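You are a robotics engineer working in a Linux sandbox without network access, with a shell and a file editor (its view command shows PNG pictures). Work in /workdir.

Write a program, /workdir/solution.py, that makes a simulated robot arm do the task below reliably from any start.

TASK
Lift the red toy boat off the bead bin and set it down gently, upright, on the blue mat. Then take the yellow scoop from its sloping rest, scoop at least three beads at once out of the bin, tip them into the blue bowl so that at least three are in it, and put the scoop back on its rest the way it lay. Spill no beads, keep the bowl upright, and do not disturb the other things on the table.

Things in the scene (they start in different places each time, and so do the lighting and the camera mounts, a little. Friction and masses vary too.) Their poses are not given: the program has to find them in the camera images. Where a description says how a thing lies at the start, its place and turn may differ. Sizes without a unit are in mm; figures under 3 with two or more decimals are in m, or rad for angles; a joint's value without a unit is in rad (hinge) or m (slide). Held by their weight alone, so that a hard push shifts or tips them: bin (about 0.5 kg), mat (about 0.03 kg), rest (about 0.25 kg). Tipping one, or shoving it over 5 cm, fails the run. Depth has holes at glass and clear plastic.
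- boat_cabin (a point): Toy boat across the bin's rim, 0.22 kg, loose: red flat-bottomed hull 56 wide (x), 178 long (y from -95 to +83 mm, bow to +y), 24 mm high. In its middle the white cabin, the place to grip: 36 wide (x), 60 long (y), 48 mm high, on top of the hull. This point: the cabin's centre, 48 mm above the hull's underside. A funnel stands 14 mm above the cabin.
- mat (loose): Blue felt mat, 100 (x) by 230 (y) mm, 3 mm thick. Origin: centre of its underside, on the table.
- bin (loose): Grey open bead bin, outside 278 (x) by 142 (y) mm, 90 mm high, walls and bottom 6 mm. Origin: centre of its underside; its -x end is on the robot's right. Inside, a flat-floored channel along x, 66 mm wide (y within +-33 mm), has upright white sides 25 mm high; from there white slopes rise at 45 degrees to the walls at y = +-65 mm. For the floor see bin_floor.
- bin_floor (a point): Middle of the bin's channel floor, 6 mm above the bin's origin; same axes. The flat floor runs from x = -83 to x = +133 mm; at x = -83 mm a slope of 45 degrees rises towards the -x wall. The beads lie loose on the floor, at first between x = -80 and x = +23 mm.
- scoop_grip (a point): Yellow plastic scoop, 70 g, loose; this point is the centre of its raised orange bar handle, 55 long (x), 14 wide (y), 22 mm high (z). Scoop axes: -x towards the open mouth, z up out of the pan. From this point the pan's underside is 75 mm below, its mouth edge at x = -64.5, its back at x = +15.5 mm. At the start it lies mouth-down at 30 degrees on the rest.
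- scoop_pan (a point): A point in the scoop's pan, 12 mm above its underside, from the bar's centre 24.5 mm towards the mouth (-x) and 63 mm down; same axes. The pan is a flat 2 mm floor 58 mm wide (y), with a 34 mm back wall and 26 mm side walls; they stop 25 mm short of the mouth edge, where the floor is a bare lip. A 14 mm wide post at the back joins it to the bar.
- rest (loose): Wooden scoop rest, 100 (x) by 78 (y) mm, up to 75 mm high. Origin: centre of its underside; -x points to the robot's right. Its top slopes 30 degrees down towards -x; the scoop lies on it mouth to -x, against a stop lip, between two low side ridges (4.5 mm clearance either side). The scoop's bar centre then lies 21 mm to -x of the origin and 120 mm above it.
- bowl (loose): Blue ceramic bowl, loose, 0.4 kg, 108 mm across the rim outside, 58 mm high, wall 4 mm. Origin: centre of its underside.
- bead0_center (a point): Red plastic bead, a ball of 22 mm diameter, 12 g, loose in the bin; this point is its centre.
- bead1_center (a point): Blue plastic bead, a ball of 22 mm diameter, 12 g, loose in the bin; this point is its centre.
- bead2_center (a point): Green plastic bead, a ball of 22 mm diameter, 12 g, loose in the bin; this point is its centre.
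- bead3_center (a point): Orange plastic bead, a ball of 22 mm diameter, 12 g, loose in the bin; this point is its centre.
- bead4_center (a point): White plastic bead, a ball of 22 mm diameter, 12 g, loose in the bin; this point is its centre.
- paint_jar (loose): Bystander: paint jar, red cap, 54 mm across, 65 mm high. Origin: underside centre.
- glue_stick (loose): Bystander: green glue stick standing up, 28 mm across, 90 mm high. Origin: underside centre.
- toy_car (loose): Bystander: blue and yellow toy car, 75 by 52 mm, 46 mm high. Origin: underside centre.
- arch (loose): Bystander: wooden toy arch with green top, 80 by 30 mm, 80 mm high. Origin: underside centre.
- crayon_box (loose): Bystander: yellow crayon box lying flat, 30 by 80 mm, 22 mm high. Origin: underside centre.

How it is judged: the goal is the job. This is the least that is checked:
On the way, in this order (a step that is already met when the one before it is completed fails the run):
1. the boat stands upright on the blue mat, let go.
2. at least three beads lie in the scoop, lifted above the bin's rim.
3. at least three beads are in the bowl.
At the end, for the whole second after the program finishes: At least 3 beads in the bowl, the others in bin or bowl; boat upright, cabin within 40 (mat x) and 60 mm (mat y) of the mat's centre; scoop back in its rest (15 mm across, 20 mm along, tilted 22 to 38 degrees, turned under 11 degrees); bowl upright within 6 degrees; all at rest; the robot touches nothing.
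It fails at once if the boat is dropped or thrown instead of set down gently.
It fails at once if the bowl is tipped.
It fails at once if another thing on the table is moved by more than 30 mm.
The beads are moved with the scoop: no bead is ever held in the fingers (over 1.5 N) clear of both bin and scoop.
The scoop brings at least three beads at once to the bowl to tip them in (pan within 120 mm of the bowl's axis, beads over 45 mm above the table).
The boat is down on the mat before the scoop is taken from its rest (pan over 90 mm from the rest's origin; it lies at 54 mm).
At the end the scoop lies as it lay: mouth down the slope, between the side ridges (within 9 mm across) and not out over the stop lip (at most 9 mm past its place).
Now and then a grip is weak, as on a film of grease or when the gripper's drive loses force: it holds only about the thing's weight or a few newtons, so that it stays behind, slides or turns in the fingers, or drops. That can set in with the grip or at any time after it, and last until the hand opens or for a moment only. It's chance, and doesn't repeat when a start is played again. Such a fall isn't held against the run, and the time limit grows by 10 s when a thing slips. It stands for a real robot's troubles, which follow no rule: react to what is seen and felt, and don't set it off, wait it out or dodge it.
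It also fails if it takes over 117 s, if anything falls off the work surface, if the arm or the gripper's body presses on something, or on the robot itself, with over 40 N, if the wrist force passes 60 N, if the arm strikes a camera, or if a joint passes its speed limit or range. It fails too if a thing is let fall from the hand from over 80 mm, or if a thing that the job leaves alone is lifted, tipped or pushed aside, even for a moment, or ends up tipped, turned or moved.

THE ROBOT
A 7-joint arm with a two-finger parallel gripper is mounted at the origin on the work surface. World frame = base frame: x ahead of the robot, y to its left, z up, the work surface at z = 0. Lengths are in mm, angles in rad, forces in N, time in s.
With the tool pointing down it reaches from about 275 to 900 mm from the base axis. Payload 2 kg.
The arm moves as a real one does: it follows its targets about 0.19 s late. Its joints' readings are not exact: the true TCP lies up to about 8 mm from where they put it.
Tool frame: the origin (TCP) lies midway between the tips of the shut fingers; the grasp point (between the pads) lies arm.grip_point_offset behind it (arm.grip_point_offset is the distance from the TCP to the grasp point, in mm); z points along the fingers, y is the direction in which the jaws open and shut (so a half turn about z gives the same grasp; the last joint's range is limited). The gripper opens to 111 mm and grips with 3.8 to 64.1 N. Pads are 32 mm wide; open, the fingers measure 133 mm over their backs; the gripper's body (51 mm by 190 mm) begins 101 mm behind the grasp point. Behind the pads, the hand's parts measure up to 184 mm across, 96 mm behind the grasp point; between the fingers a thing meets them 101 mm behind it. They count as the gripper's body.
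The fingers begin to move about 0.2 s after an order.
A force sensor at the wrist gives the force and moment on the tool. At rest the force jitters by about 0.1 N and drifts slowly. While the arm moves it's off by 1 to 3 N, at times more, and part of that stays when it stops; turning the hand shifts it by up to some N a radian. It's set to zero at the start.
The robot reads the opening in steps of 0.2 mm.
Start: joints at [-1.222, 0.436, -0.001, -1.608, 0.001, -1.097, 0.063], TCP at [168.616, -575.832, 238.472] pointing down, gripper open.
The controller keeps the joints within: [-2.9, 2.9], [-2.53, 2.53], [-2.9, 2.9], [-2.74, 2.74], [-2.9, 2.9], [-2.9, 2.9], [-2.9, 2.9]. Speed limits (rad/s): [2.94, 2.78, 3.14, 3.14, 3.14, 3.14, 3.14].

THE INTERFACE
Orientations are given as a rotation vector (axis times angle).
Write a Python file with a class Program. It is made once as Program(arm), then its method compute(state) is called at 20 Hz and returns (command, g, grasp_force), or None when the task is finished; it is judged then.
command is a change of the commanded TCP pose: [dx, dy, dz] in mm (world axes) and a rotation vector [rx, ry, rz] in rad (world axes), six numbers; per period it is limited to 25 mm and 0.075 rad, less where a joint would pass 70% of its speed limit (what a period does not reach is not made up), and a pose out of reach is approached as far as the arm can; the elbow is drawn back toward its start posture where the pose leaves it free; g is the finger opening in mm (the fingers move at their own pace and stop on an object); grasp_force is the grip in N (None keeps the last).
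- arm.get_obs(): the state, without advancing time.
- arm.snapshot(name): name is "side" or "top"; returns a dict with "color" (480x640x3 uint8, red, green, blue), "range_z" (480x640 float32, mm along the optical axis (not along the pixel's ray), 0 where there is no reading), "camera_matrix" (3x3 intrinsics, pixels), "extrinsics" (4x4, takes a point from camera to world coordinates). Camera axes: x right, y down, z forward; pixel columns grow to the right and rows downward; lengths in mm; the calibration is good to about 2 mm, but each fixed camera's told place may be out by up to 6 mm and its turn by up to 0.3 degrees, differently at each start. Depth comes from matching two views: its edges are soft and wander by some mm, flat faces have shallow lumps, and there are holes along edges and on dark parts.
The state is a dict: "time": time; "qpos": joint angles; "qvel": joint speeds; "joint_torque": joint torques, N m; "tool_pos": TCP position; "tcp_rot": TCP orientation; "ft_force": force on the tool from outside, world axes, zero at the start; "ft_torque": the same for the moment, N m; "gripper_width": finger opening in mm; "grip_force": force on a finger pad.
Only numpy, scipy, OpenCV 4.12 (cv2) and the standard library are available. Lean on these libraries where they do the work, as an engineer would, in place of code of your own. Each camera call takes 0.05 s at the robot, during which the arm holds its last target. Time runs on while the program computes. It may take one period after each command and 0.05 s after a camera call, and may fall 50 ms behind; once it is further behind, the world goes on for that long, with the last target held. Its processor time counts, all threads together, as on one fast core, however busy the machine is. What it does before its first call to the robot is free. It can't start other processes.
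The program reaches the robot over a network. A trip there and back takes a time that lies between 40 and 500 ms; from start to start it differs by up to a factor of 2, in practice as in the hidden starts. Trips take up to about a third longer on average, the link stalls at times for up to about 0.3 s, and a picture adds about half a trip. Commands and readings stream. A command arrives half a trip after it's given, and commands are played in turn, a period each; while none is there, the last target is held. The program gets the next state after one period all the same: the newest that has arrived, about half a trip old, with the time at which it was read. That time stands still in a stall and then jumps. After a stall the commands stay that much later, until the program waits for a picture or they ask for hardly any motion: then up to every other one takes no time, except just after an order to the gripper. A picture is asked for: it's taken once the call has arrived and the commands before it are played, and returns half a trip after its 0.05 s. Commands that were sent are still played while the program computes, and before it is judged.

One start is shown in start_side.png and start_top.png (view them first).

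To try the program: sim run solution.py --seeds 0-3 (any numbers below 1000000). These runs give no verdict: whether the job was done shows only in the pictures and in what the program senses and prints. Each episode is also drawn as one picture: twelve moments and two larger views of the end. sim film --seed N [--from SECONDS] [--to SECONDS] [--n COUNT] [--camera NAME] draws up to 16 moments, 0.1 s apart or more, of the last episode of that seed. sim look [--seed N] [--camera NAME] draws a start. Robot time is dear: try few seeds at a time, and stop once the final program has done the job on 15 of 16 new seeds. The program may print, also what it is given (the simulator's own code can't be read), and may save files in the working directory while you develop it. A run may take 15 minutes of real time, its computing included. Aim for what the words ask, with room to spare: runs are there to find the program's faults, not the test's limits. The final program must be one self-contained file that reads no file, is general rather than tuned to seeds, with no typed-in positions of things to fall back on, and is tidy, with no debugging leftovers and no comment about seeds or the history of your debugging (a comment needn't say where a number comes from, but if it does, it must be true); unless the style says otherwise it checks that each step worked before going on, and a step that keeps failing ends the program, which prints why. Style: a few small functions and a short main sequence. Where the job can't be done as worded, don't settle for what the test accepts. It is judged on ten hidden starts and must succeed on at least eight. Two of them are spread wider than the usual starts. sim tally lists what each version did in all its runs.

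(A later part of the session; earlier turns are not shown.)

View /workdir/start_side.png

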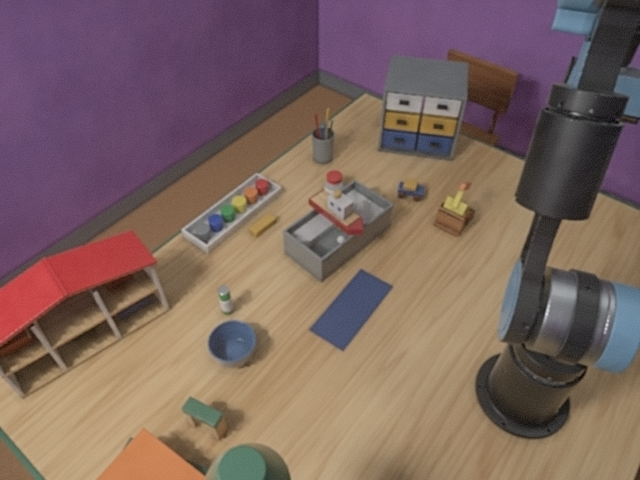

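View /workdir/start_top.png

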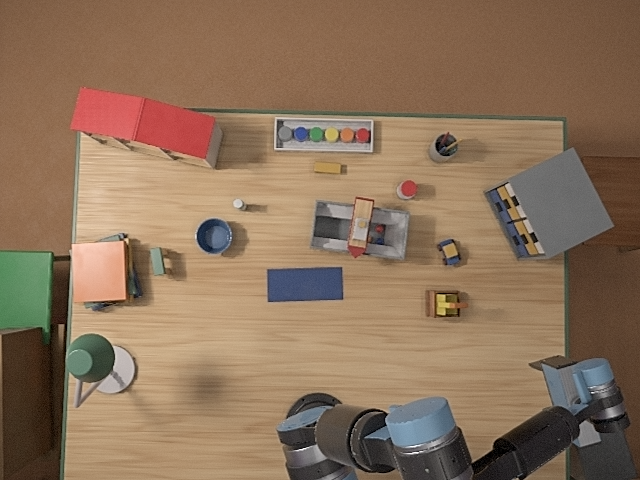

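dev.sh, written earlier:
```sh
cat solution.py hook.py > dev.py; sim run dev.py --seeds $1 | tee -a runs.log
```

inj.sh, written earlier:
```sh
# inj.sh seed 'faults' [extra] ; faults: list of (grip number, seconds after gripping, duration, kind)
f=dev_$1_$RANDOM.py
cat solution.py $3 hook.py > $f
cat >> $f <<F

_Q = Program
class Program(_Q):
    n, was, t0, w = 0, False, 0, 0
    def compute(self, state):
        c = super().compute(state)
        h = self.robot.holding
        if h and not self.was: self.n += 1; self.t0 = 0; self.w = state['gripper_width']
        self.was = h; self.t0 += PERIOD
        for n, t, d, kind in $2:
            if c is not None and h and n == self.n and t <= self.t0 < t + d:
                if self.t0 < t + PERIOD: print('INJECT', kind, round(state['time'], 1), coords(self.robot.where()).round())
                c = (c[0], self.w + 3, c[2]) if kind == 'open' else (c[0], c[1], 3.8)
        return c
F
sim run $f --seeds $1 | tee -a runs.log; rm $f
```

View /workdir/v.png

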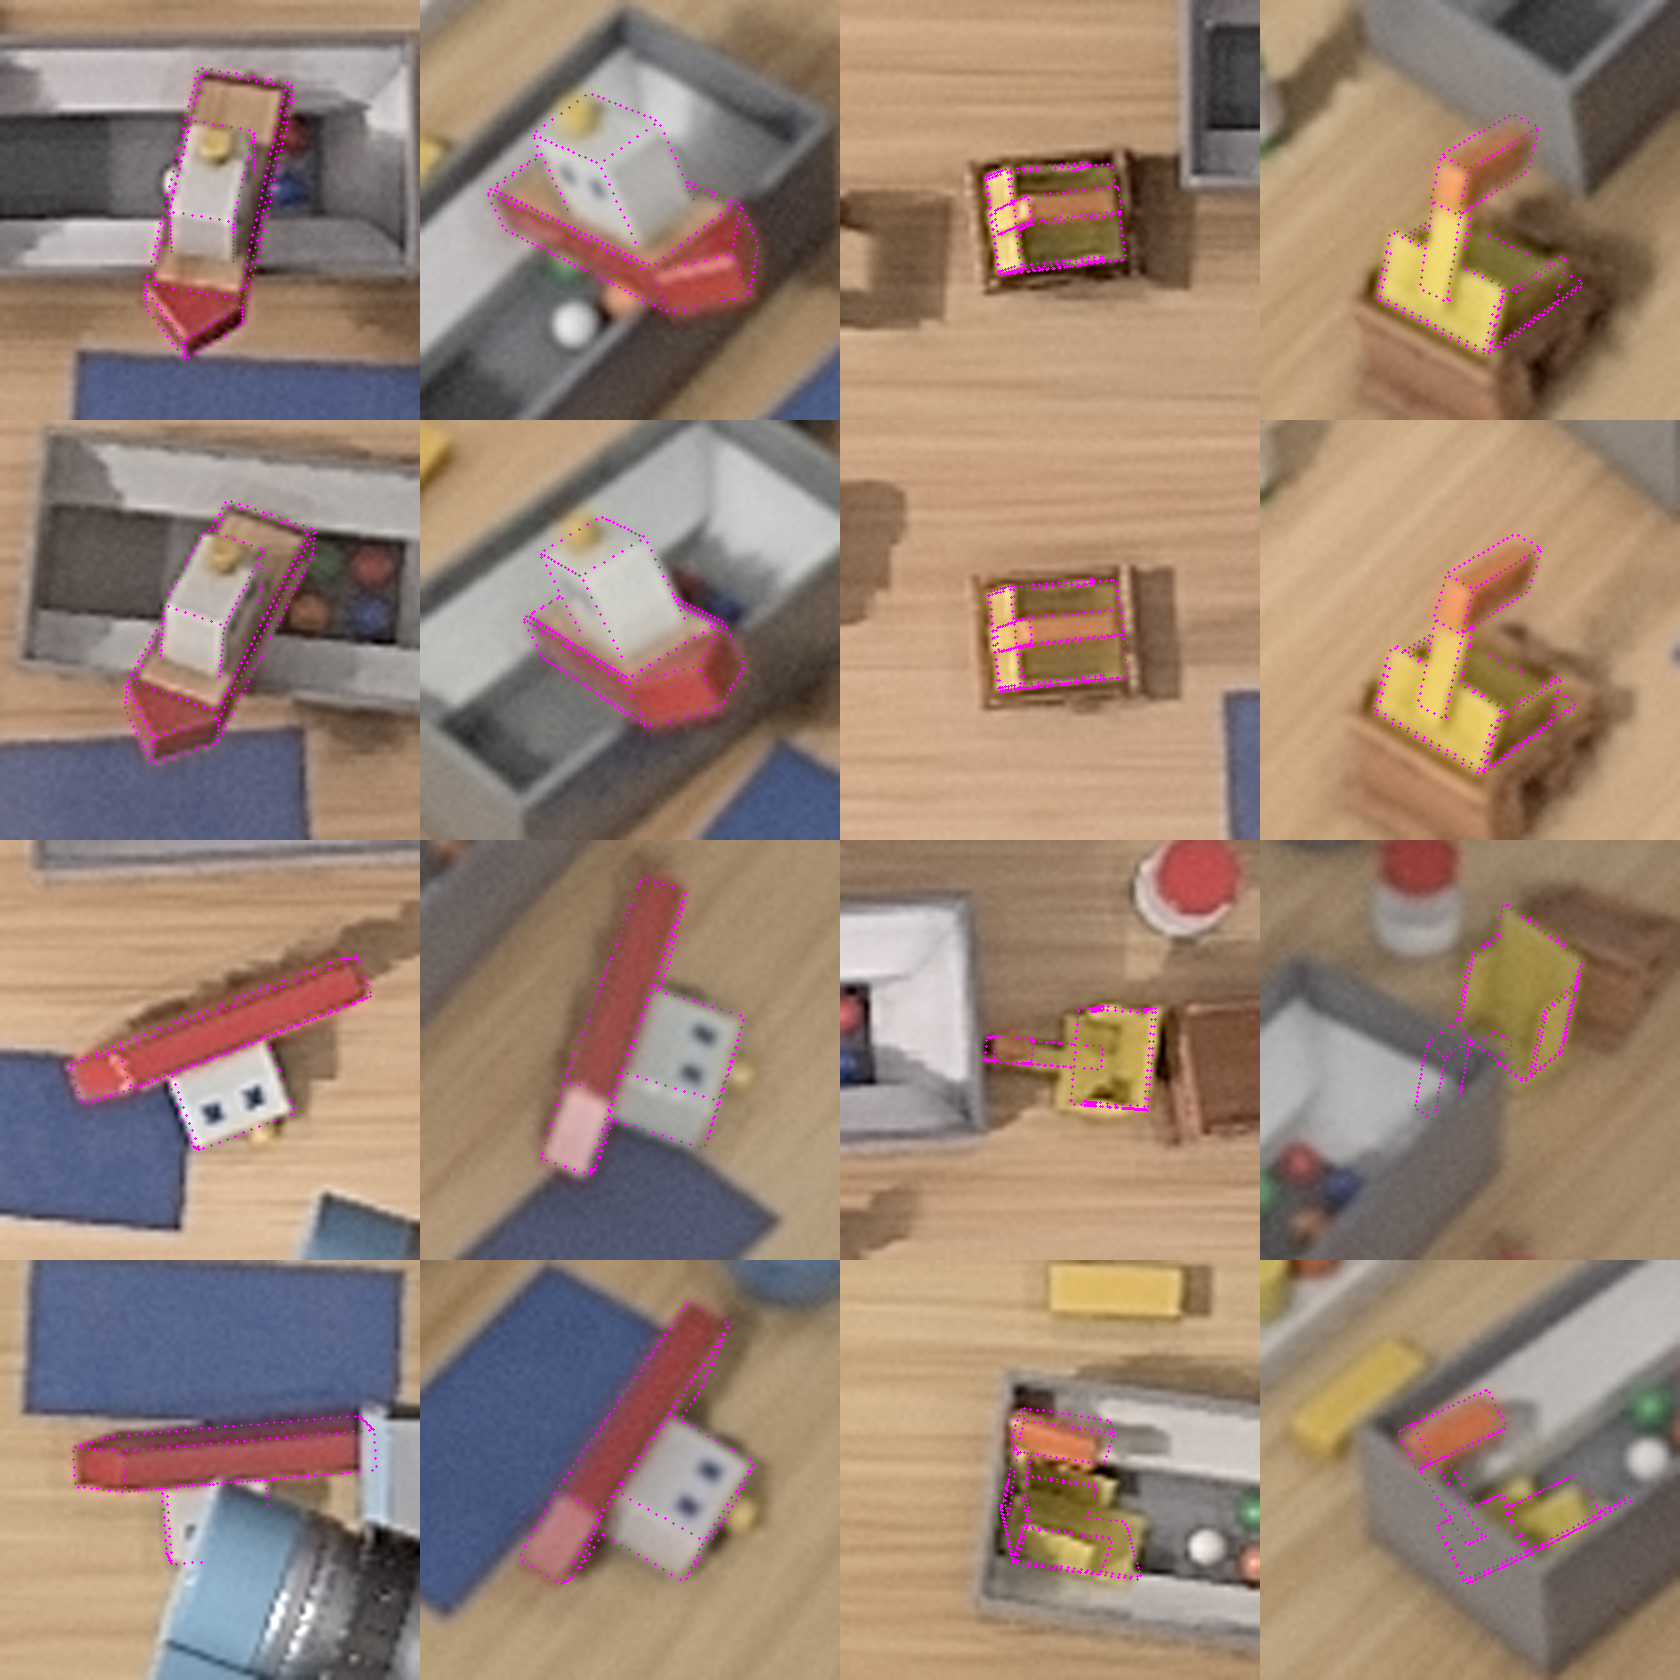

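```bash
cd /workdir && cat solution.py && cat hook.py dev.sh inj.sh u.py
```

```bash
cd /workdir && wc solution.py && sim tally; ls
```

```text
"""Set the boat on the mat, scoop beads from the bin into the bowl, and put the scoop back.

Things, and the hand itself, are found by fitting their shapes to both cameras' pictures; the last millimetres
are found by touch. Poses are 4x4 matrices. Lengths are in mm and angles in degrees.
"""
from itertools import product

import cv2
import numpy as np
from numpy.linalg import inv, norm
from scipy.ndimage import uniform_filter1d
from scipy.optimize import differential_evolution, least_squares
from scipy.spatial import ConvexHull, KDTree
from scipy.spatial.transform import Rotation

PERIOD = .05
TIME_LIMIT = 117
TRIES = 3
UP = np.array([0, 0, 1.])
TRAVEL_HEIGHT = 112  # the underside of a carried thing clears the bin and the bystanders

# Colours are ranges of (log red/green, log blue/green) relative to the table, which cancels light and shade.
GREY = (-.25, .1), (-.04, .31)
BLUE = (-2, .33), (-.14, 2)
GLAZE = (-2, .27), (-.12, 2)
YELLOW = (-.4, -3), (.07, -.17)
ORANGE = (.15, -2), (1, 0)
RED = (.22, -.1), (3, .6)
WOOD = (-.08, -.12), (.15, .1)


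class Failed(Exception):
    """A step did not work."""


def require(ok, why):
    if not ok:
        raise Failed(why)


# ---------------------------------------------------------------- geometry

def pose(x=0, y=0, z=0, yaw=0, pitch=0, roll=0):
    """One pose, or a stack of them if given arrays."""
    v = np.stack(np.broadcast_arrays(x, y, z, yaw, pitch, roll), -1).astype(float)
    T = np.tile(np.eye(4), v.shape[:-1] + (1, 1))
    T[..., :3, :3] = Rotation.from_euler("ZYX", v[..., 3:], degrees=True).as_matrix()
    T[..., :3, 3] = v[..., :3]
    return T


def coords(T):
    return np.r_[T[:3, 3], Rotation.from_matrix(T[:3, :3]).as_euler("ZYX", degrees=True)]


def apply(T, points):
    return np.asarray(points) @ T[:3, :3].T + T[:3, 3]


def at_height(T, z):
    return pose(z=z - T[2, 3]) @ T


def tilt(T):
    return np.degrees(np.arccos(np.clip(T[2, 2], -1, 1)))


def bearing(T):
    return np.degrees(np.arctan2(T[1, 3], T[0, 3]))


def grid(x, y, z):
    """All combinations of the coordinates; two values of each give the corners of a box."""
    return np.array(np.meshgrid(x, y, z), float).reshape(3, -1).T


def prism(profile, axis, ends):
    return np.vstack([np.insert(np.array(profile, float), axis, end, axis=1) for end in ends])


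def minimise(cost, bounds, rounds, **options):
    return differential_evolution(cost, bounds, maxiter=rounds, tol=1e-3, polish=False, vectorized=True,
                                  updating="deferred", **options)


# ---------------------------------------------------------------- cameras

class View:
    """One camera's picture as world points, colours and edges. `fix` corrects the camera's told pose."""

    def __init__(self, shot, fix=np.eye(4)):
        self.K, self.T, self.depth = shot["camera_matrix"], fix @ shot["extrinsics"], shot["range_z"]
        self.blockers = []  # (model, pose) of known things that may be in the way
        v, u = np.indices(self.depth.shape, np.float32)
        rays = cv2.transform(np.dstack([u, v]), self.T[:3, :3] @ inv(self.K))
        self.xyz = rays * np.where(self.depth > 0, self.depth, np.nan)[..., None] + np.float32(self.T[:3, 3])
        x, y, self.z = np.moveaxis(self.xyz, 2, 0)
        self.in_reach = (x > 150) & (x < 850) & (abs(y) < 600)
        self.table = self.in_reach & (abs(self.z) < 20)
        log = np.log(np.float32(shot["color"]) + 8)
        log -= np.median(log[self.table][::20], axis=0)
        self.light, self.tint = log[..., 1], log[..., ::2] - log[..., 1:2]
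        smooth = cv2.GaussianBlur(np.dstack([2 * np.exp(self.light / 2), 1.5 * self.tint]), (0, 0), .7)
        gx, gy = (cv2.Scharr(smooth, -1, *d, scale=1 / 32) for d in ((1, 0), (0, 1)))
        self.structure = np.dstack([cv2.transform(g, np.ones((1, 3))) for g in (gx * gx, gx * gy, gy * gy)])

    def project(self, points, T=np.eye(4)):
        """Column, row and depth of points given in the frame (or stack of frames) T."""
        P = np.float32(self.K @ (inv(self.T) @ T)[..., :3, :])
        u, v, z = np.moveaxis(P[..., :3] @ np.float32(points).T + P[..., 3:], -2, 0)
        return u / z, v / z, z

    def read(self, image, points, frames):
        return cv2.remap(image, *self.project(points, frames)[:2], cv2.INTER_LINEAR)

    def sees(self, points, T, *blockers):
        """Which of the points, given in frame T, are not behind something."""
        u, v, z = self.project(points, T)
        depth = self.depth[np.clip(np.int32(v + .5), 0, 479), np.clip(np.int32(u + .5), 0, 639)]
        seen = (depth == 0) | (depth > z - 90)
        for model, at in (*self.blockers, *blockers):
            seen &= ~model.hides(apply(inv(at) @ T, points), apply(inv(at), self.T[:3, 3]))
        return seen

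    def like(self, colour):
        return cv2.inRange(self.tint, *colour) > 0

    def blobs(self, mask, count, opening=1, gap=1):
        """World points of the mask's largest patches."""
        mask = cv2.morphologyEx(np.uint8(mask & self.in_reach), cv2.MORPH_OPEN, np.ones((opening, opening)))
        labels = cv2.connectedComponents(cv2.dilate(mask, np.ones((gap, gap))))[1] * mask
        sizes = np.bincount(labels[mask > 0], minlength=1)
        return [self.xyz[labels == i] for i in np.argsort(-sizes)[:count] if sizes[i] > 20]


def level(shot):
    """The camera correction that puts the table at z = 0."""
    view = View(shot)
    points, eye = view.xyz[view.table][::10], pose(*view.T[:3, 3])

    def fix(v):
        return eye @ pose(z=v[0], pitch=v[1], roll=v[2]) @ inv(eye)
    return fix(least_squares(lambda v: apply(fix(v), points)[:, 2], np.zeros(3), loss="cauchy", f_scale=6).x)


def calibrate(shots):
    """Corrections for both cameras: level them, then align the side camera to the top one by the table's grain."""
    fixes = [level(shot) for shot in shots]
    views, shape = list(map(View, shots, fixes)), (360, 200)

    def on_table(cells):
        return np.pad(cells, ((0, 0), (0, 1))) * 3 + (200, -540, 1.5)

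    def rectify(view, image):
        u, v, _ = view.project(on_table(np.indices(shape)[::-1].reshape(2, -1).T))
        return cv2.remap(image, u.reshape(shape), v.reshape(shape), cv2.INTER_LINEAR)

    def grain(blur):
        maps = [rectify(view, view.light) for view in views]
        return [cv2.GaussianBlur(m, (0, 0), blur) - cv2.GaussianBlur(m, (0, 0), 2.5 * blur) for m in maps]
    bare = [rectify(view, 1 - cv2.medianBlur(np.uint8(view.z > 12), 5)) for view in views]
    mask, warp = cv2.erode(bare[0] & bare[1], np.ones((11, 11))), np.eye(3, dtype=np.float32)
    stop = cv2.TERM_CRITERIA_COUNT | cv2.TERM_CRITERIA_EPS, 20, 1e-4
    warp[:2] = cv2.findTransformECC(*grain(4), warp[:2].copy(), cv2.MOTION_TRANSLATION, stop, mask, 1)[1]
    match, warp = cv2.findTransformECC(*grain(1.2), warp, cv2.MOTION_HOMOGRAPHY, stop, mask, 1)
    require(match > .6, "the two cameras' pictures of the table do not match")
    cells = np.float32(np.argwhere(mask)[::100, ::-1])
    pixels = np.column_stack(views[1].project(on_table(cv2.perspectiveTransform(cells[None], warp)[0]))[:2])
    _, turn, shift = cv2.solvePnP(on_table(cells), pixels, views[1].K, None)
    world_to_side = pose(*shift[:, 0])
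    world_to_side[:3, :3] = cv2.Rodrigues(turn)[0]
    return fixes[0], inv(shots[1]["extrinsics"] @ world_to_side)


# ---------------------------------------------------------------- shapes

class Model:
    """A shape made of convex parts, each (colour or None, corners), sampled along its edges and over its faces."""

    def __init__(self, name, step, *parts):
        self.name, self.parts = name, [(colour, ConvexHull(corners)) for colour, corners in parts]
        edges, self.faces, rng = [], {}, np.random.default_rng(0)
        for colour, hull in self.parts:
            for (i, k), j in np.ndenumerate(hull.neighbors):
                if i < j and hull.equations[i, :3] @ hull.equations[j, :3] < .8:
                    a, b = hull.points[np.delete(hull.simplices[i], k)]
                    count = round(norm(b - a) / step)
                    edges += [(a + (b - a) * (n + .5) / count, (b - a) / norm(b - a)) for n in range(count)]
            for a, b, c in hull.points[hull.simplices] if colour else ():
                count = rng.poisson(norm(np.cross(b - a, c - a)) / (2 * step) ** 2)
                self.faces.setdefault(colour, []).extend(rng.dirichlet([1, 1, 1], count) @ [a, b, c])
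        self.edges, self.tangents = np.swapaxes(edges, 0, 1)

    def distance(self, points, colour=None):
        """Roughly how far points lie outside the shape, or outside its parts of one colour."""
        return np.min([(points @ hull.equations[:, :3].T + hull.equations[:, 3]).max(-1)
                       for own, hull in self.parts if colour in (None, own)], axis=0)

    def hides(self, points, eye):
        hidden = False
        for _, hull in self.parts:
            normals, offsets = hull.equations[:, :3].T, hull.equations[:, 3]
            rate = (eye - points) @ normals
            crossing = -(points @ normals + offsets + .2) / rate
            hidden |= np.where(rate > 0, crossing, 1).min(1) > np.where(rate < 0, crossing, 0).max(1)
        return hidden

    def scorer(self, views, guess):
        """A function that rates poses near the guess by the contrast across the edges and the faces' colours."""
        lines, patches = [], []
        for view in views:
            if (seen := view.sees(self.edges, guess, (self, guess))).any():
                points = self.edges[seen]
                du, dv, _ = np.subtract(view.project(points + self.tangents[seen], guess), view.project(points, guess))
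                across = np.array([dv * dv, -2 * du * dv, du * du]) / (du * du + dv * dv + 1e-9)
                lines.append((view, points, across))
            for colour, points in self.faces.items():
                if (seen := view.sees(points, guess, (self, guess))).any():
                    patches.append((view, np.array(points)[seen], cv2.blur(np.float32(view.like(colour)), (3, 3))))
        require(lines, f"the {self.name} is hidden from both cameras")

        def score(poses):
            contrast = np.hstack([abs(np.einsum("nmk,km->nm", view.read(view.structure, points, poses), across)) ** .5
                                  for view, points, across in lines])
            colours = np.hstack([view.read(mask, points, poses) for view, points, mask in patches] or [0 * contrast])
            return (contrast / (contrast + .1)).mean(1) + .3 * colours.mean(1)
        return score

    def fit(self, views, guess, **spans):
        """The best pose, and its score, within the spans about the guess (along the shape's own axes)."""
        for shrink in (1, .25):
            score = self.scorer(views, guess)
            best = minimise(lambda v: -score(guess @ pose(**dict(zip(spans, v)))),
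                            [(-s * shrink, s * shrink) for s in spans.values()], 25, x0=np.zeros(len(spans)), rng=0)
            guess = guess @ pose(**dict(zip(spans, best.x)))
        return guess, -best.fun

    def find(self, views, guesses, **spans):
        fits = [self.fit(views, guess, **spans) for guess in guesses]
        found, score = max(fits, key=lambda fit: fit[1], default=(None, 0))
        require(score > .6, f"the {self.name} is not to be found")
        return found


SIDES = -1, 1
LIP = pose(-64.5, 0, -75)  # middle of the scoop's mouth edge, from its bar
ON_REST = pose(-21, 0, 120, pitch=-30)
SCOOP_PARTS = [(YELLOW, grid((-64.5, 15.5), (-29, 29), (-75, -73))),
               (YELLOW, grid((13.5, 15.5), (-29, 29), (-75, -41))),
               *[(YELLOW, grid((-39.5, 15.5), (27 * s, 29 * s), (-75, -49))) for s in SIDES],
               (YELLOW, prism([(12, -57), (20, -57), (26, -11), (18, -11)], 1, (-7, 7))),
               (ORANGE, grid((-27.5, 27.5), (-7, 7), (-11, 11)))]
SCOOP = Model("scoop", 4, *SCOOP_PARTS)
REST = Model("rest with the scoop", 5, *[(colour, apply(ON_REST, corners)) for colour, corners in SCOOP_PARTS],
             (None, prism([(-50, 0), (50, 0), (50, 66), (45, 71.5), (-50, 16.7)], 1, (-39, 39))))
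BOAT = Model("boat", 5, (RED, prism([(-28, -95), (28, -95), (28, 55), (0, 83), (-28, 55)], 2, (-48, -24))),
             (WOOD, grid((-25, 25), (-92, 52), (-24, -23.5))), (GREY, grid((-18, 18), (-30, 30), (-24, 24))))
BIN = Model("bin", 10, (GREY, grid((-133, 133), (-33, 33), (0, 6))),
            *[(None, prism([(-139, 71 * s), (139, 71 * s), (133, 65 * s), (-133, 65 * s)], 2, (0, 90))) for s in SIDES],
            *[(None, prism([(139 * s, -71), (139 * s, 71), (133 * s, 65), (133 * s, -65)], 2, (0, 90))) for s in SIDES],
            *[(None, prism([(33 * s, 6), (33 * s, 31), (65 * s, 63), (65 * s, 6)], 0, (-133, 133))) for s in SIDES],
            (None, prism([(-83, 6), (-133, 56), (-133, 6)], 1, (-65, 65))))
BOWL = Model("bowl", 7, (GLAZE, [(r * np.cos(a), r * np.sin(a), z) for r, z in ((54, 58), (36, 0))
                                 for a in np.radians(range(0, 360, 10))]))
HAND_BODY = grid((-25, 25), range(-95, 96, 19), (105, 160, 210))

# Where beads are looked for, in each vessel's own frame.
IN_BIN = grid(range(-80, 125, 2), range(-22, 23, 2), 17)
IN_PAN = grid(range(-54, 9, 2), range(-22, 23, 2), (-62, -54))
IN_BOWL = grid(range(-34, 35, 2), range(-34, 35, 2), 15)

# Grips as (pose of the hand on the thing, finger opening there), the preferred ones first.
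BOAT_GRIPS = [(pose(yaw=yaw, pitch=lean) @ pose(z=abs(lean) / 8 - 1), 36 if yaw % 180 else 60)
              for lean in (0, 25, -25, 50, -50) for yaw in (-90, 90, 0, 180)]
SCOOP_GRIPS = [(pose(x=-2, z=-1, pitch=lean) @ pose(yaw=180), 14) for lean in (0, 15, 30, -15)]


def hand_model(width):
    """The hand in its own frame: origin at the grasp point, z towards the wrist, y along the jaws."""
    fingers = [grid((-15.5, 15.5), (s * width / 2, s * (width / 2 + 10)), (-11.5, 96)) for s in SIDES]
    body = [grid((-25.5, 25.5), (-95, 95), (112, 209)), grid((-25.5, 25.5), (-90, 90), (117, 209))]
    return Model("hand", 6, *[(None, corners) for corners in body + fingers])


# ---------------------------------------------------------------- the scene

def outline(points, z, heading):
    """The pose of the rectangle around the points, x along its length and within 90 degrees of the heading."""
    (x, y), (w, h), angle = cv2.minAreaRect(points[:, :2].copy())
    return pose(x, y, z, heading + (angle + 90 * (w < h) - heading + 90) % 180 - 90)


def find_mat(top):
    blobs = top.blobs(top.like(BLUE) & (top.z < 18), 1, opening=5)
    require(blobs, "the mat is not to be found")
    return outline(blobs[0], 3, 90)


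def find_bowl(views):
    blobs = [b for v in views for b in v.blobs(v.like(GLAZE) & (v.z > 15) & (v.z < 75), 3, opening=3)]
    return BOWL.find(views, [pose(*cv2.minEnclosingCircle(b[:, :2].copy())[0]) for b in blobs], x=35, y=35)


def find_rest(views):
    top = views[0]
    blobs = top.blobs(top.like(YELLOW) & (top.z > 35) & (top.z < 115), 3, gap=7)
< truncated lines 307-555 >
...p), True
    return goal


def set_down(robot, place, normal, gap, speed):
    yield from robot.move(pose(*normal * gap) @ place, speed=60)
    contact = yield from robot.touch(-normal, gap + 7, speed)
    if contact is not None:
        yield robot.command(contact)
    yield from robot.release()


def survey(robot, scene):
    """Take the hand out of the cameras' way and see where the bin and the beads are."""
    aside = pose(320, 150 * np.sign(scene.home[1, 3]), 320, -90)
    rise = pose(z=max(230 - robot.hand()[2, 3], 0))
    yield from robot.move(rise @ robot.where(), aside @ robot.held, speed=400)
    yield from robot.settle()
    views = robot.pictures()
    scene.update_beads(views)
    return views


def boat_slipped(robot):
    return robot.slipped((yield from robot.look()), BOAT, x=4, y=12, z=26, roll=20)


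def ferry_boat(robot, scene):
    start, berths = scene.boat, [scene.mat @ pose(z=48, yaw=90 * s) for s in SIDES]
    berth = yield from pick(robot, scene, start, BOAT_GRIPS, berths, force=16)
    keel = apply(start, BOAT.edges)[:, 2].min()
    yield from robot.move(pose(z=22) @ start, speed=80)
    if (yield from boat_slipped(robot)):
        yield from set_down(robot, start, UP, gap=3, speed=6)
        return
    height = TRAVEL_HEIGHT + max(start[2, 3] - keel, 48)
    yield from robot.move(at_height(start, height), at_height(berth, height), pose(z=28) @ berth, speed=180)
    scene.boat = berth
    yield from boat_slipped(robot)
    yield from set_down(robot, berth, UP, gap=8, speed=6)


def show_scoop(robot, lip, **pace):
    """Bring the scoop's lip to a pose and look at it; returns the views and whether the scoop has slipped."""
    yield from robot.move(lip, **pace)
    views = yield from robot.look()
    return views, robot.slipped(views, SCOOP, LIP, x=10, z=10, pitch=45)


def landing(scene):
    """How far along the channel the tilted scoop can come down without meeting a bead, as far back as possible."""
    beads = [place[0] for place in scene.in_bin.values()]
    free = [x for x in range(50, -40, -2) if not any(-46 < x - bead < 17 for bead in beads)]
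    require(free and sum(bead < free[0] for bead in beads) >= 3, "the scoop cannot get behind three beads")
    return free[0]


def lower_into_bin(robot, scene):
    """Bring the lip down behind the beads; returns the frame of the channel's floor as felt."""
    floor, x = scene.bin @ pose(z=6), landing(scene)
    over = floor @ pose(x, 0, TRAVEL_HEIGHT - 6, pitch=-30)
    yield from robot.move(at_height(robot.where(), max(robot.where()[2, 3], TRAVEL_HEIGHT)), speed=150)
    if (yield from show_scoop(robot, over))[1]:
        require(not (yield from show_scoop(robot, over))[1], "the scoop keeps turning in the fingers")
    yield from robot.move(pose(z=-10) @ over, floor @ pose(x, 0, 35, pitch=-30), speed=130)
    yield from robot.move(floor @ pose(x, 0, 5, pitch=-30), speed=50)
    contact = yield from robot.touch(-UP, 12, 3.5)
    require(contact is not None, "the scoop did not meet the bin's floor")
    return at_height(floor, contact[2, 3])


def sweep(robot, floor):
    """Drive the beads against the end slope, then run the lip up it so that they roll back into the pan."""
    def lip(x, z, pitch):
        return floor @ pose(x, 0, z, pitch=pitch)
    x = coords(inv(floor) @ robot.where())[0]
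    yield from robot.move(lip(x, 2.5, -30), speed=20, ramp=.1)
    yield from robot.move(lip(min(x - 15, 0), 2.5, -30), lip(-58, 2.5, -16), lip(-79, 1.7, -12), speed=55, turn=22)
    yield from robot.touch(-floor[:3, 0], 12, 3)
    foot = coords(inv(floor) @ robot.where())[0] + 1
    yield from robot.move(lip(foot - 6, 7.7, 0), lip(foot - 36, 37.7, 18), speed=35, turn=25, ramp=.2)
    # Rock sideways while still in the bin, so that no bead stays balanced on the end of a side wall.
    clear = lip(-85, 78, 28)
    yield from robot.move(clear, clear @ pose(roll=10), clear @ pose(roll=-10), clear, speed=100, turn=22, ramp=.3)


def fill_scoop(robot, scene):
    """Scoop until at least three beads are seen in the pan above the bin's rim."""
    for _ in range(2):
        floor = yield from lower_into_bin(robot, scene)
        yield from sweep(robot, floor)
        views, slipped = yield from show_scoop(robot, floor @ pose(-85, 0, 142, pitch=28), speed=130)
        scoop = robot.where() @ inv(LIP)
        beads = find_beads(views, IN_PAN, scoop, (SCOOP, scoop))
        print(f"Beads in the scoop: {len(beads)}.")
        if len(beads) >= 3:
            return
        yield from robot.move(floor @ pose(-85, 0, 60, pitch=15), speed=130)
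        yield from robot.move(floor @ pose(-85, 0, 32), floor @ pose(-85, 0, 27, pitch=-20), speed=60, turn=25)
        require(not slipped, "the scoop turned in the fingers while scooping")
        yield from survey(robot, scene)
    raise Failed("too few beads stay in the scoop")


def pouring_frame(robot, scene):
    """A frame at the bowl, turned (and if need be raised) so that scoop and hand clear their neighbours."""
    def shortfall(T):
        hands = [T @ pose(z=z, pitch=pitch) @ inv(robot.held) for z, pitch in ((80, 22), (50, -33))]
        return -min(0, scene.headroom(apply(T, grid((58, 70, 82), (-29, -10, 10, 29), 63)), 10),
                    *(scene.headroom(apply(hand, HAND_BODY), 30) for hand in hands))
    heading = 90 + max(bearing(scene.bowl), 0) / 2
    best = min((scene.bowl @ pose(yaw=heading + turn) for turn in (0, 20, -20, 40, 60)), key=shortfall)
    return pose(z=min(shortfall(best), 30)) @ best


def pour(robot, scene):
    bowl = pouring_frame(robot, scene)
    yield from show_scoop(robot, bowl @ pose(-6, 0, TRAVEL_HEIGHT + 30, pitch=22), speed=220, turn=50)
    yield from robot.move(bowl @ pose(-6, 0, 105, pitch=20), bowl @ pose(-6, 0, 80, pitch=10), speed=100, turn=35)
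    yield from robot.move(bowl @ pose(-3, 0, 66), bowl @ pose(0, 0, 56, pitch=-15), bowl @ pose(0, 0, 50, pitch=-33),
                          speed=30, turn=20)
    yield from robot.wait(.5)


def put_back(robot, scene):
    place = scene.home @ LIP @ pose(x=4)
    height = max(robot.where()[2, 3], TRAVEL_HEIGHT)
    yield from robot.move(at_height(robot.where(), height), at_height(place, height))
    yield from show_scoop(robot, place @ pose(z=45))
    # A scoop that has turned in the fingers is set down on its heel or lip, and lies down when let go.
    turn = coords(inv(place) @ robot.where())[4]
    pivot = pose(x=80 * (turn > 0))
    robot.force = 15  # lets the bar slide in the fingers before the push on the rest grows large
    yield from set_down(robot, place @ pivot @ pose(pitch=turn) @ inv(pivot), place[:3, 2], gap=4, speed=3.5)


def serve_beads(robot, scene):
    yield from pick(robot, scene, scene.scoop, SCOOP_GRIPS, [scene.home], force=45)
    robot.held = as_gripped = robot.held @ LIP
    try:
        if not scene.scoop_at_home():
            yield from survey(robot, scene)
        if len(scene.in_bowl) < 3:
            yield from fill_scoop(robot, scene)
            yield from pour(robot, scene)
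    except Failed as why:
        require(robot.holding, why)
        print(f"Putting the scoop back for a new grip: {why}.")
        robot.held = as_gripped
    yield from put_back(robot, scene)


def repeat(step, done, robot, scene):
    """Do a step until the cameras show that it has worked."""
    for _ in range(TRIES):
        try:
            yield from step(robot, scene)
        except Failed as why:
            require(not robot.holding, why)
            print(f"{step.__name__}: {why}.")
            if robot.opening == 0:
                yield from robot.release()
        require(robot.state["time"] < TIME_LIMIT - 8, "there is no time left to check the result")
        if done((yield from survey(robot, scene))):
            return
    raise Failed(f"{step.__name__} did not work in {TRIES} tries")


def job(robot):
    scene = Scene(robot.pictures())
    yield from repeat(ferry_boat, scene.boat_on_mat, robot, scene)
    print("The boat is on the mat.")
    yield from repeat(serve_beads, scene.beads_served, robot, scene)
    print(f"Done: the scoop is on its rest; beads seen: {len(scene.in_bowl)} in the bowl, {len(scene.in_bin)} in the bin.")


class Program:
    def __init__(self, arm):
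        self.robot = Robot(arm)
        self.commands = job(self.robot)

    def compute(self, state):
        self.robot.state = state
        try:
            return next(self.commands, None)
        except Failed as why:
            print(f"Stopped: {why}.")
            return None


# ---- development recorder ----
import pickle as _pk, os as _os, traceback as _tb
np.set_printoptions(suppress=True, linewidth=200)
_P = Program
_R = []
def _log(*a): print(f"{_R[0].state['time']:.1f}", *[x if isinstance(x, str) or x is None else np.round(coords(x) if np.shape(x) == (4, 4) else np.float64(x), 2) for x in a])
_fit = Model.fit
def _f(self, views, guess, **sp):
    T, sc = _fit(self, views, guess, **sp)
    if self.name == 'hand': _log('hand', (T - _R[0].goal)[:3, 3], sc)
    elif self.name in ('scoop', 'boat') and _R[0].state['time'] > 1: _log(self.name, inv(guess) @ T, sc, sc - self.scorer(views, guess)(guess[None])[0])
    return T, sc
Model.fit = _f
_find = Model.find
def _g(self, *a, **k):
    T = _find(self, *a, **k); _log('found', self.name, T); return T
Model.find = _g
_touch = Robot.touch
def _t(self, d, reach, speed):
    s = self.where(); c = yield from _touch(self, d, reach, speed)
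    _log('touch after', None if c is None else (c - s)[:3, 3] @ d, 'of', reach); return c
Robot.touch = _t
_fb = find_beads
def find_beads(*a):
    r = _fb(*a); print('   beads', {k: int(v[0]) for k, v in r.items()}); return r
_pf = pouring_frame
def pouring_frame(*a):
    r = _pf(*a); _log('pour', r); return r
class Program(_P):
    def __init__(self, arm):
        rec = self.rec = dict(log=[], shots=[])
        me = self
        class A:
            grip_point_offset = arm.grip_point_offset
            def get_obs(s): return arm.get_obs()
            def snapshot(s, n):
                r = arm.snapshot(n); b = me.robot
                rec['shots'].append(dict(r, name=n, state=b.state, goal=b.goal, held=b.held, error=b.error)); return r
        super().__init__(A())
        _R.append(self.robot); self.tag = _os.getpid(); print('rec', self.tag)
    def compute(self, state):
        try: c = super().compute(state)
        except Exception: print(_tb.format_exc()); c = None
        b = self.robot
        self.rec['log'].append(dict(state, where=b.where(), g=b.opening, f=b.force))
        if c is None or state['time'] > 115 and not self.rec.get('saved'):
            self.rec['fixes'] = b.fixes; self.rec['saved'] = 1
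            _pk.dump(self.rec, open(f'/workdir/data/r{self.tag}.pkl', 'wb'))
        return c
cat solution.py hook.py > dev.py; sim run dev.py --seeds $1 | tee -a runs.log
# inj.sh seed 'faults' [extra] ; faults: list of (grip number, seconds after gripping, duration, kind)
f=dev_$1_$RANDOM.py
cat solution.py $3 hook.py > $f
cat >> $f <<F

_Q = Program
class Program(_Q):
    n, was, t0, w = 0, False, 0, 0
    def compute(self, state):
        c = super().compute(state)
        h = self.robot.holding
        if h and not self.was: self.n += 1; self.t0 = 0; self.w = state['gripper_width']
        self.was = h; self.t0 += PERIOD
        for n, t, d, kind in $2:
            if c is not None and h and n == self.n and t <= self.t0 < t + d:
                if self.t0 < t + PERIOD: print('INJECT', kind, round(state['time'], 1), coords(self.robot.where()).round())
                c = (c[0], self.w + 3, c[2]) if kind == 'open' else (c[0], c[1], 3.8)
        return c
F
sim run $f --seeds $1 | tee -a runs.log; rm $f
import pickle,glob,numpy as np,cv2
np.set_printoptions(precision=2,suppress=True,linewidth=160)
fs=sorted(glob.glob('/workdir/data/g*.pkl'))
D=[pickle.load(open(f,'rb')) for f in fs]
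def cloud(s):
    K=s['camera_matrix'];T=s['extrinsics'];z=s['range_z']
    v,u=np.mgrid[:480,:640]
    P=np.stack([(u-K[0,2])/K[0,0]*z,(v-K[1,2])/K[1,1]*z,z],-1)@T[:3,:3].T+T[:3,3]
    P[z==0]=np.nan
    return P
def proj(s,P):
    T=s['extrinsics'];q=(np.asarray(P)-T[:3,3])@T[:3,:3]@s['camera_matrix'].T
    return q[...,:2]/q[...,2:]
def crop(s,P,r=32,k=6,img=None):
    u,v=proj(s,P)
    c=cv2.getRectSubPix(s['color'][...,::-1].copy() if img is None else img,(2*r,2*r),(round(u)-.5,round(v)-.5))
    return cv2.resize(c,None,fx=k,fy=k,interpolation=cv2.INTER_CUBIC)
def grid(ims,n):
    ims=list(ims)
    while len(ims)%n: ims.append(ims[0]*0)
    return np.vstack([np.hstack(ims[i:i+n]) for i in range(0,len(ims),n)])
def chroma(s):
    P=cloud(s);L=np.log(s['color'].astype(np.float32)+8)
    t=(abs(P[...,2])<15)&(P[...,0]>150)&(P[...,0]<800)&(abs(P[...,1])<500)
    med=np.median(L[t],0);L=L-med
    return np.stack([L[...,0]-L[...,1],L[...,2]-L[...,1],L[...,1]],-1),med
def show(v,model,T,r=40,k=6,c=None,also=()):
    import per
    c0=v.project(np.zeros(3) if c is None else c,T)[0];u,w=np.round(c0)
    im=cv2.resize(cv2.getRectSubPix(v.rgb[...,::-1].copy(),(2*r,2*r),(float(u)-.5,float(w)-.5)),None,fx=k,fy=k,interpolation=cv2.INTER_CUBIC)
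    for m,t in ((model,T),*also):
      for p in v.project(m.edges[v.sees(m.edges,t,(m,t))],t)[0]:
        q=(p-[u-r,w-r]+.5)*k-.5;cv2.circle(im,(int(round(q[0])),int(round(q[1]))),1,(255,0,255),-1)
    return im
def vec(T):
    from scipy.spatial.transform import Rotation
    return np.r_[T[:3,3],Rotation.from_matrix(T[:3,:3]).as_euler('ZYX',degrees=True)]
def show(shot,v,model,T,r=40,k=6,c=(0,0,0),also=()):
    u,w,_=np.round(np.ravel(v.project([c],T)))
    im=cv2.resize(cv2.getRectSubPix(shot['color'][...,::-1].copy(),(2*r,2*r),(float(u)-.5,float(w)-.5)),None,fx=k,fy=k,interpolation=cv2.INTER_CUBIC)
    for m,t in ((model,T),*also):
      if m is None: continue
      for p in np.array(v.project(m.edges[v.sees(m.edges,t,(m,t))],t)[:2]).T:
        q=(p-[u-r,w-r]+.5)*k-.5;cv2.circle(im,(int(round(q[0])),int(round(q[1]))),1,(255,0,255),-1)
    return im
def load(tag):
    import solution as S
    r=pickle.load(open(f'/workdir/data/r{tag}.pkl','rb'));sh=r['shots']
    r['looks']=[(sh[i:i+2],list(map(S.View,sh[i:i+2],r['fixes']))) for i in range(0,len(sh),2)]
    return r
def trace(r,t0,t1,k=2,frame=np.eye(4)):
    import solution as S
    for l in r['log'][::k]:
        if t0<=l['time']<=t1: print(f"{l['time']:.2f}",S.coords(np.linalg.inv(frame)@l['where']),l['ft_force'],l['ft_torque'],round(l['gripper_width'],1),round(l['grip_force'],1))
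def events(tag,thr=4):
    import solution as S
    L=pickle.load(open(f'/workdir/data/r{tag}.pkl','rb'))['log'];F=np.array([l['ft_force'] for l in L]);n=np.linalg.norm(F,axis=1);on=np.convolve(n>thr,np.ones(9),'same')>0
    from scipy.ndimage import label
    lab,k=label(on)
    for j in range(1,k+1):
        i=np.flatnonzero(lab==j);m=i[n[i].argmax()]
        print(f"  {tag} {L[i[0]]['time']:.1f}-{L[i[-1]]['time']:.1f}",F[m].round(1),S.coords(L[m]['where']).round(0))
```

```text
  742  4483 35819 solution.py
version 1, grab.py: 2 runs, on seeds 0-1; peak wrist force 0 N, highest fall 0 mm, largest shift of a thing to be left alone 0 mm
version 2, grab.py: 14 runs, on seeds 2-15; peak wrist force 0 N, highest fall 0 mm, largest shift of a thing to be left alone 0 mm
version 3, probe.py: 1 runs, on seeds 1; peak wrist force 59 N, highest fall 0 mm, largest shift of a thing to be left alone 0 mm
version 4, dev.py: 2 runs, on seeds 0-1; peak wrist force 22 N, highest fall 0 mm, largest shift of a thing to be left alone 0 mm
version 5, dev.py: 1 runs, on seeds 1; peak wrist force 23 N, highest fall 0 mm, largest shift of a thing to be left alone 0 mm
version 6, dev.py: 3 runs, on seeds 0-2; peak wrist force 22 N, highest fall 48 mm, largest shift of a thing to be left alone 0 mm
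version 7, dev.py: 3 runs, on seeds 3-5; peak wrist force 56 N, highest fall 56 mm, largest shift of a thing to be left alone 0 mm
version 8, dev_20_27191.py: 1 runs, on seeds 20; peak wrist force 2 N, highest fall 10 mm, largest shift of a thing to be left alone 0 mm
version 9, dev_21_21444.py: 1 runs, on seeds 21; peak wrist force 2 N, highest fall 53 mm, largest shift of a thing to be left alone 0 mm
version 10, dev_23_11981.py: 1 runs, on seeds 23; peak wrist force 4 N, highest fall 88 mm, largest shift of a thing to be left alone 0 mm
version 11, dev_22_22526.py: 1 runs, on seeds 22; peak wrist force 3 N, highest fall 28 mm, largest shift of a thing to be left alone 0 mm
The program as it stands hasn't run.
b1.py
b2.py
bd.py
bench.py
data
dev.py
dev.sh
exp.py
grab.py
hook.py
inj.sh
last.py
lk.py
o1
o2
o3
o4
old_solution.py
ov.py
per.py
pics
probe.py
runs.log
solution.py
start_side.png
start_top.png
t1.py
t2.py
t3.py
t4.py
t5.py
u.py
v.png
v.py
v2.png
```

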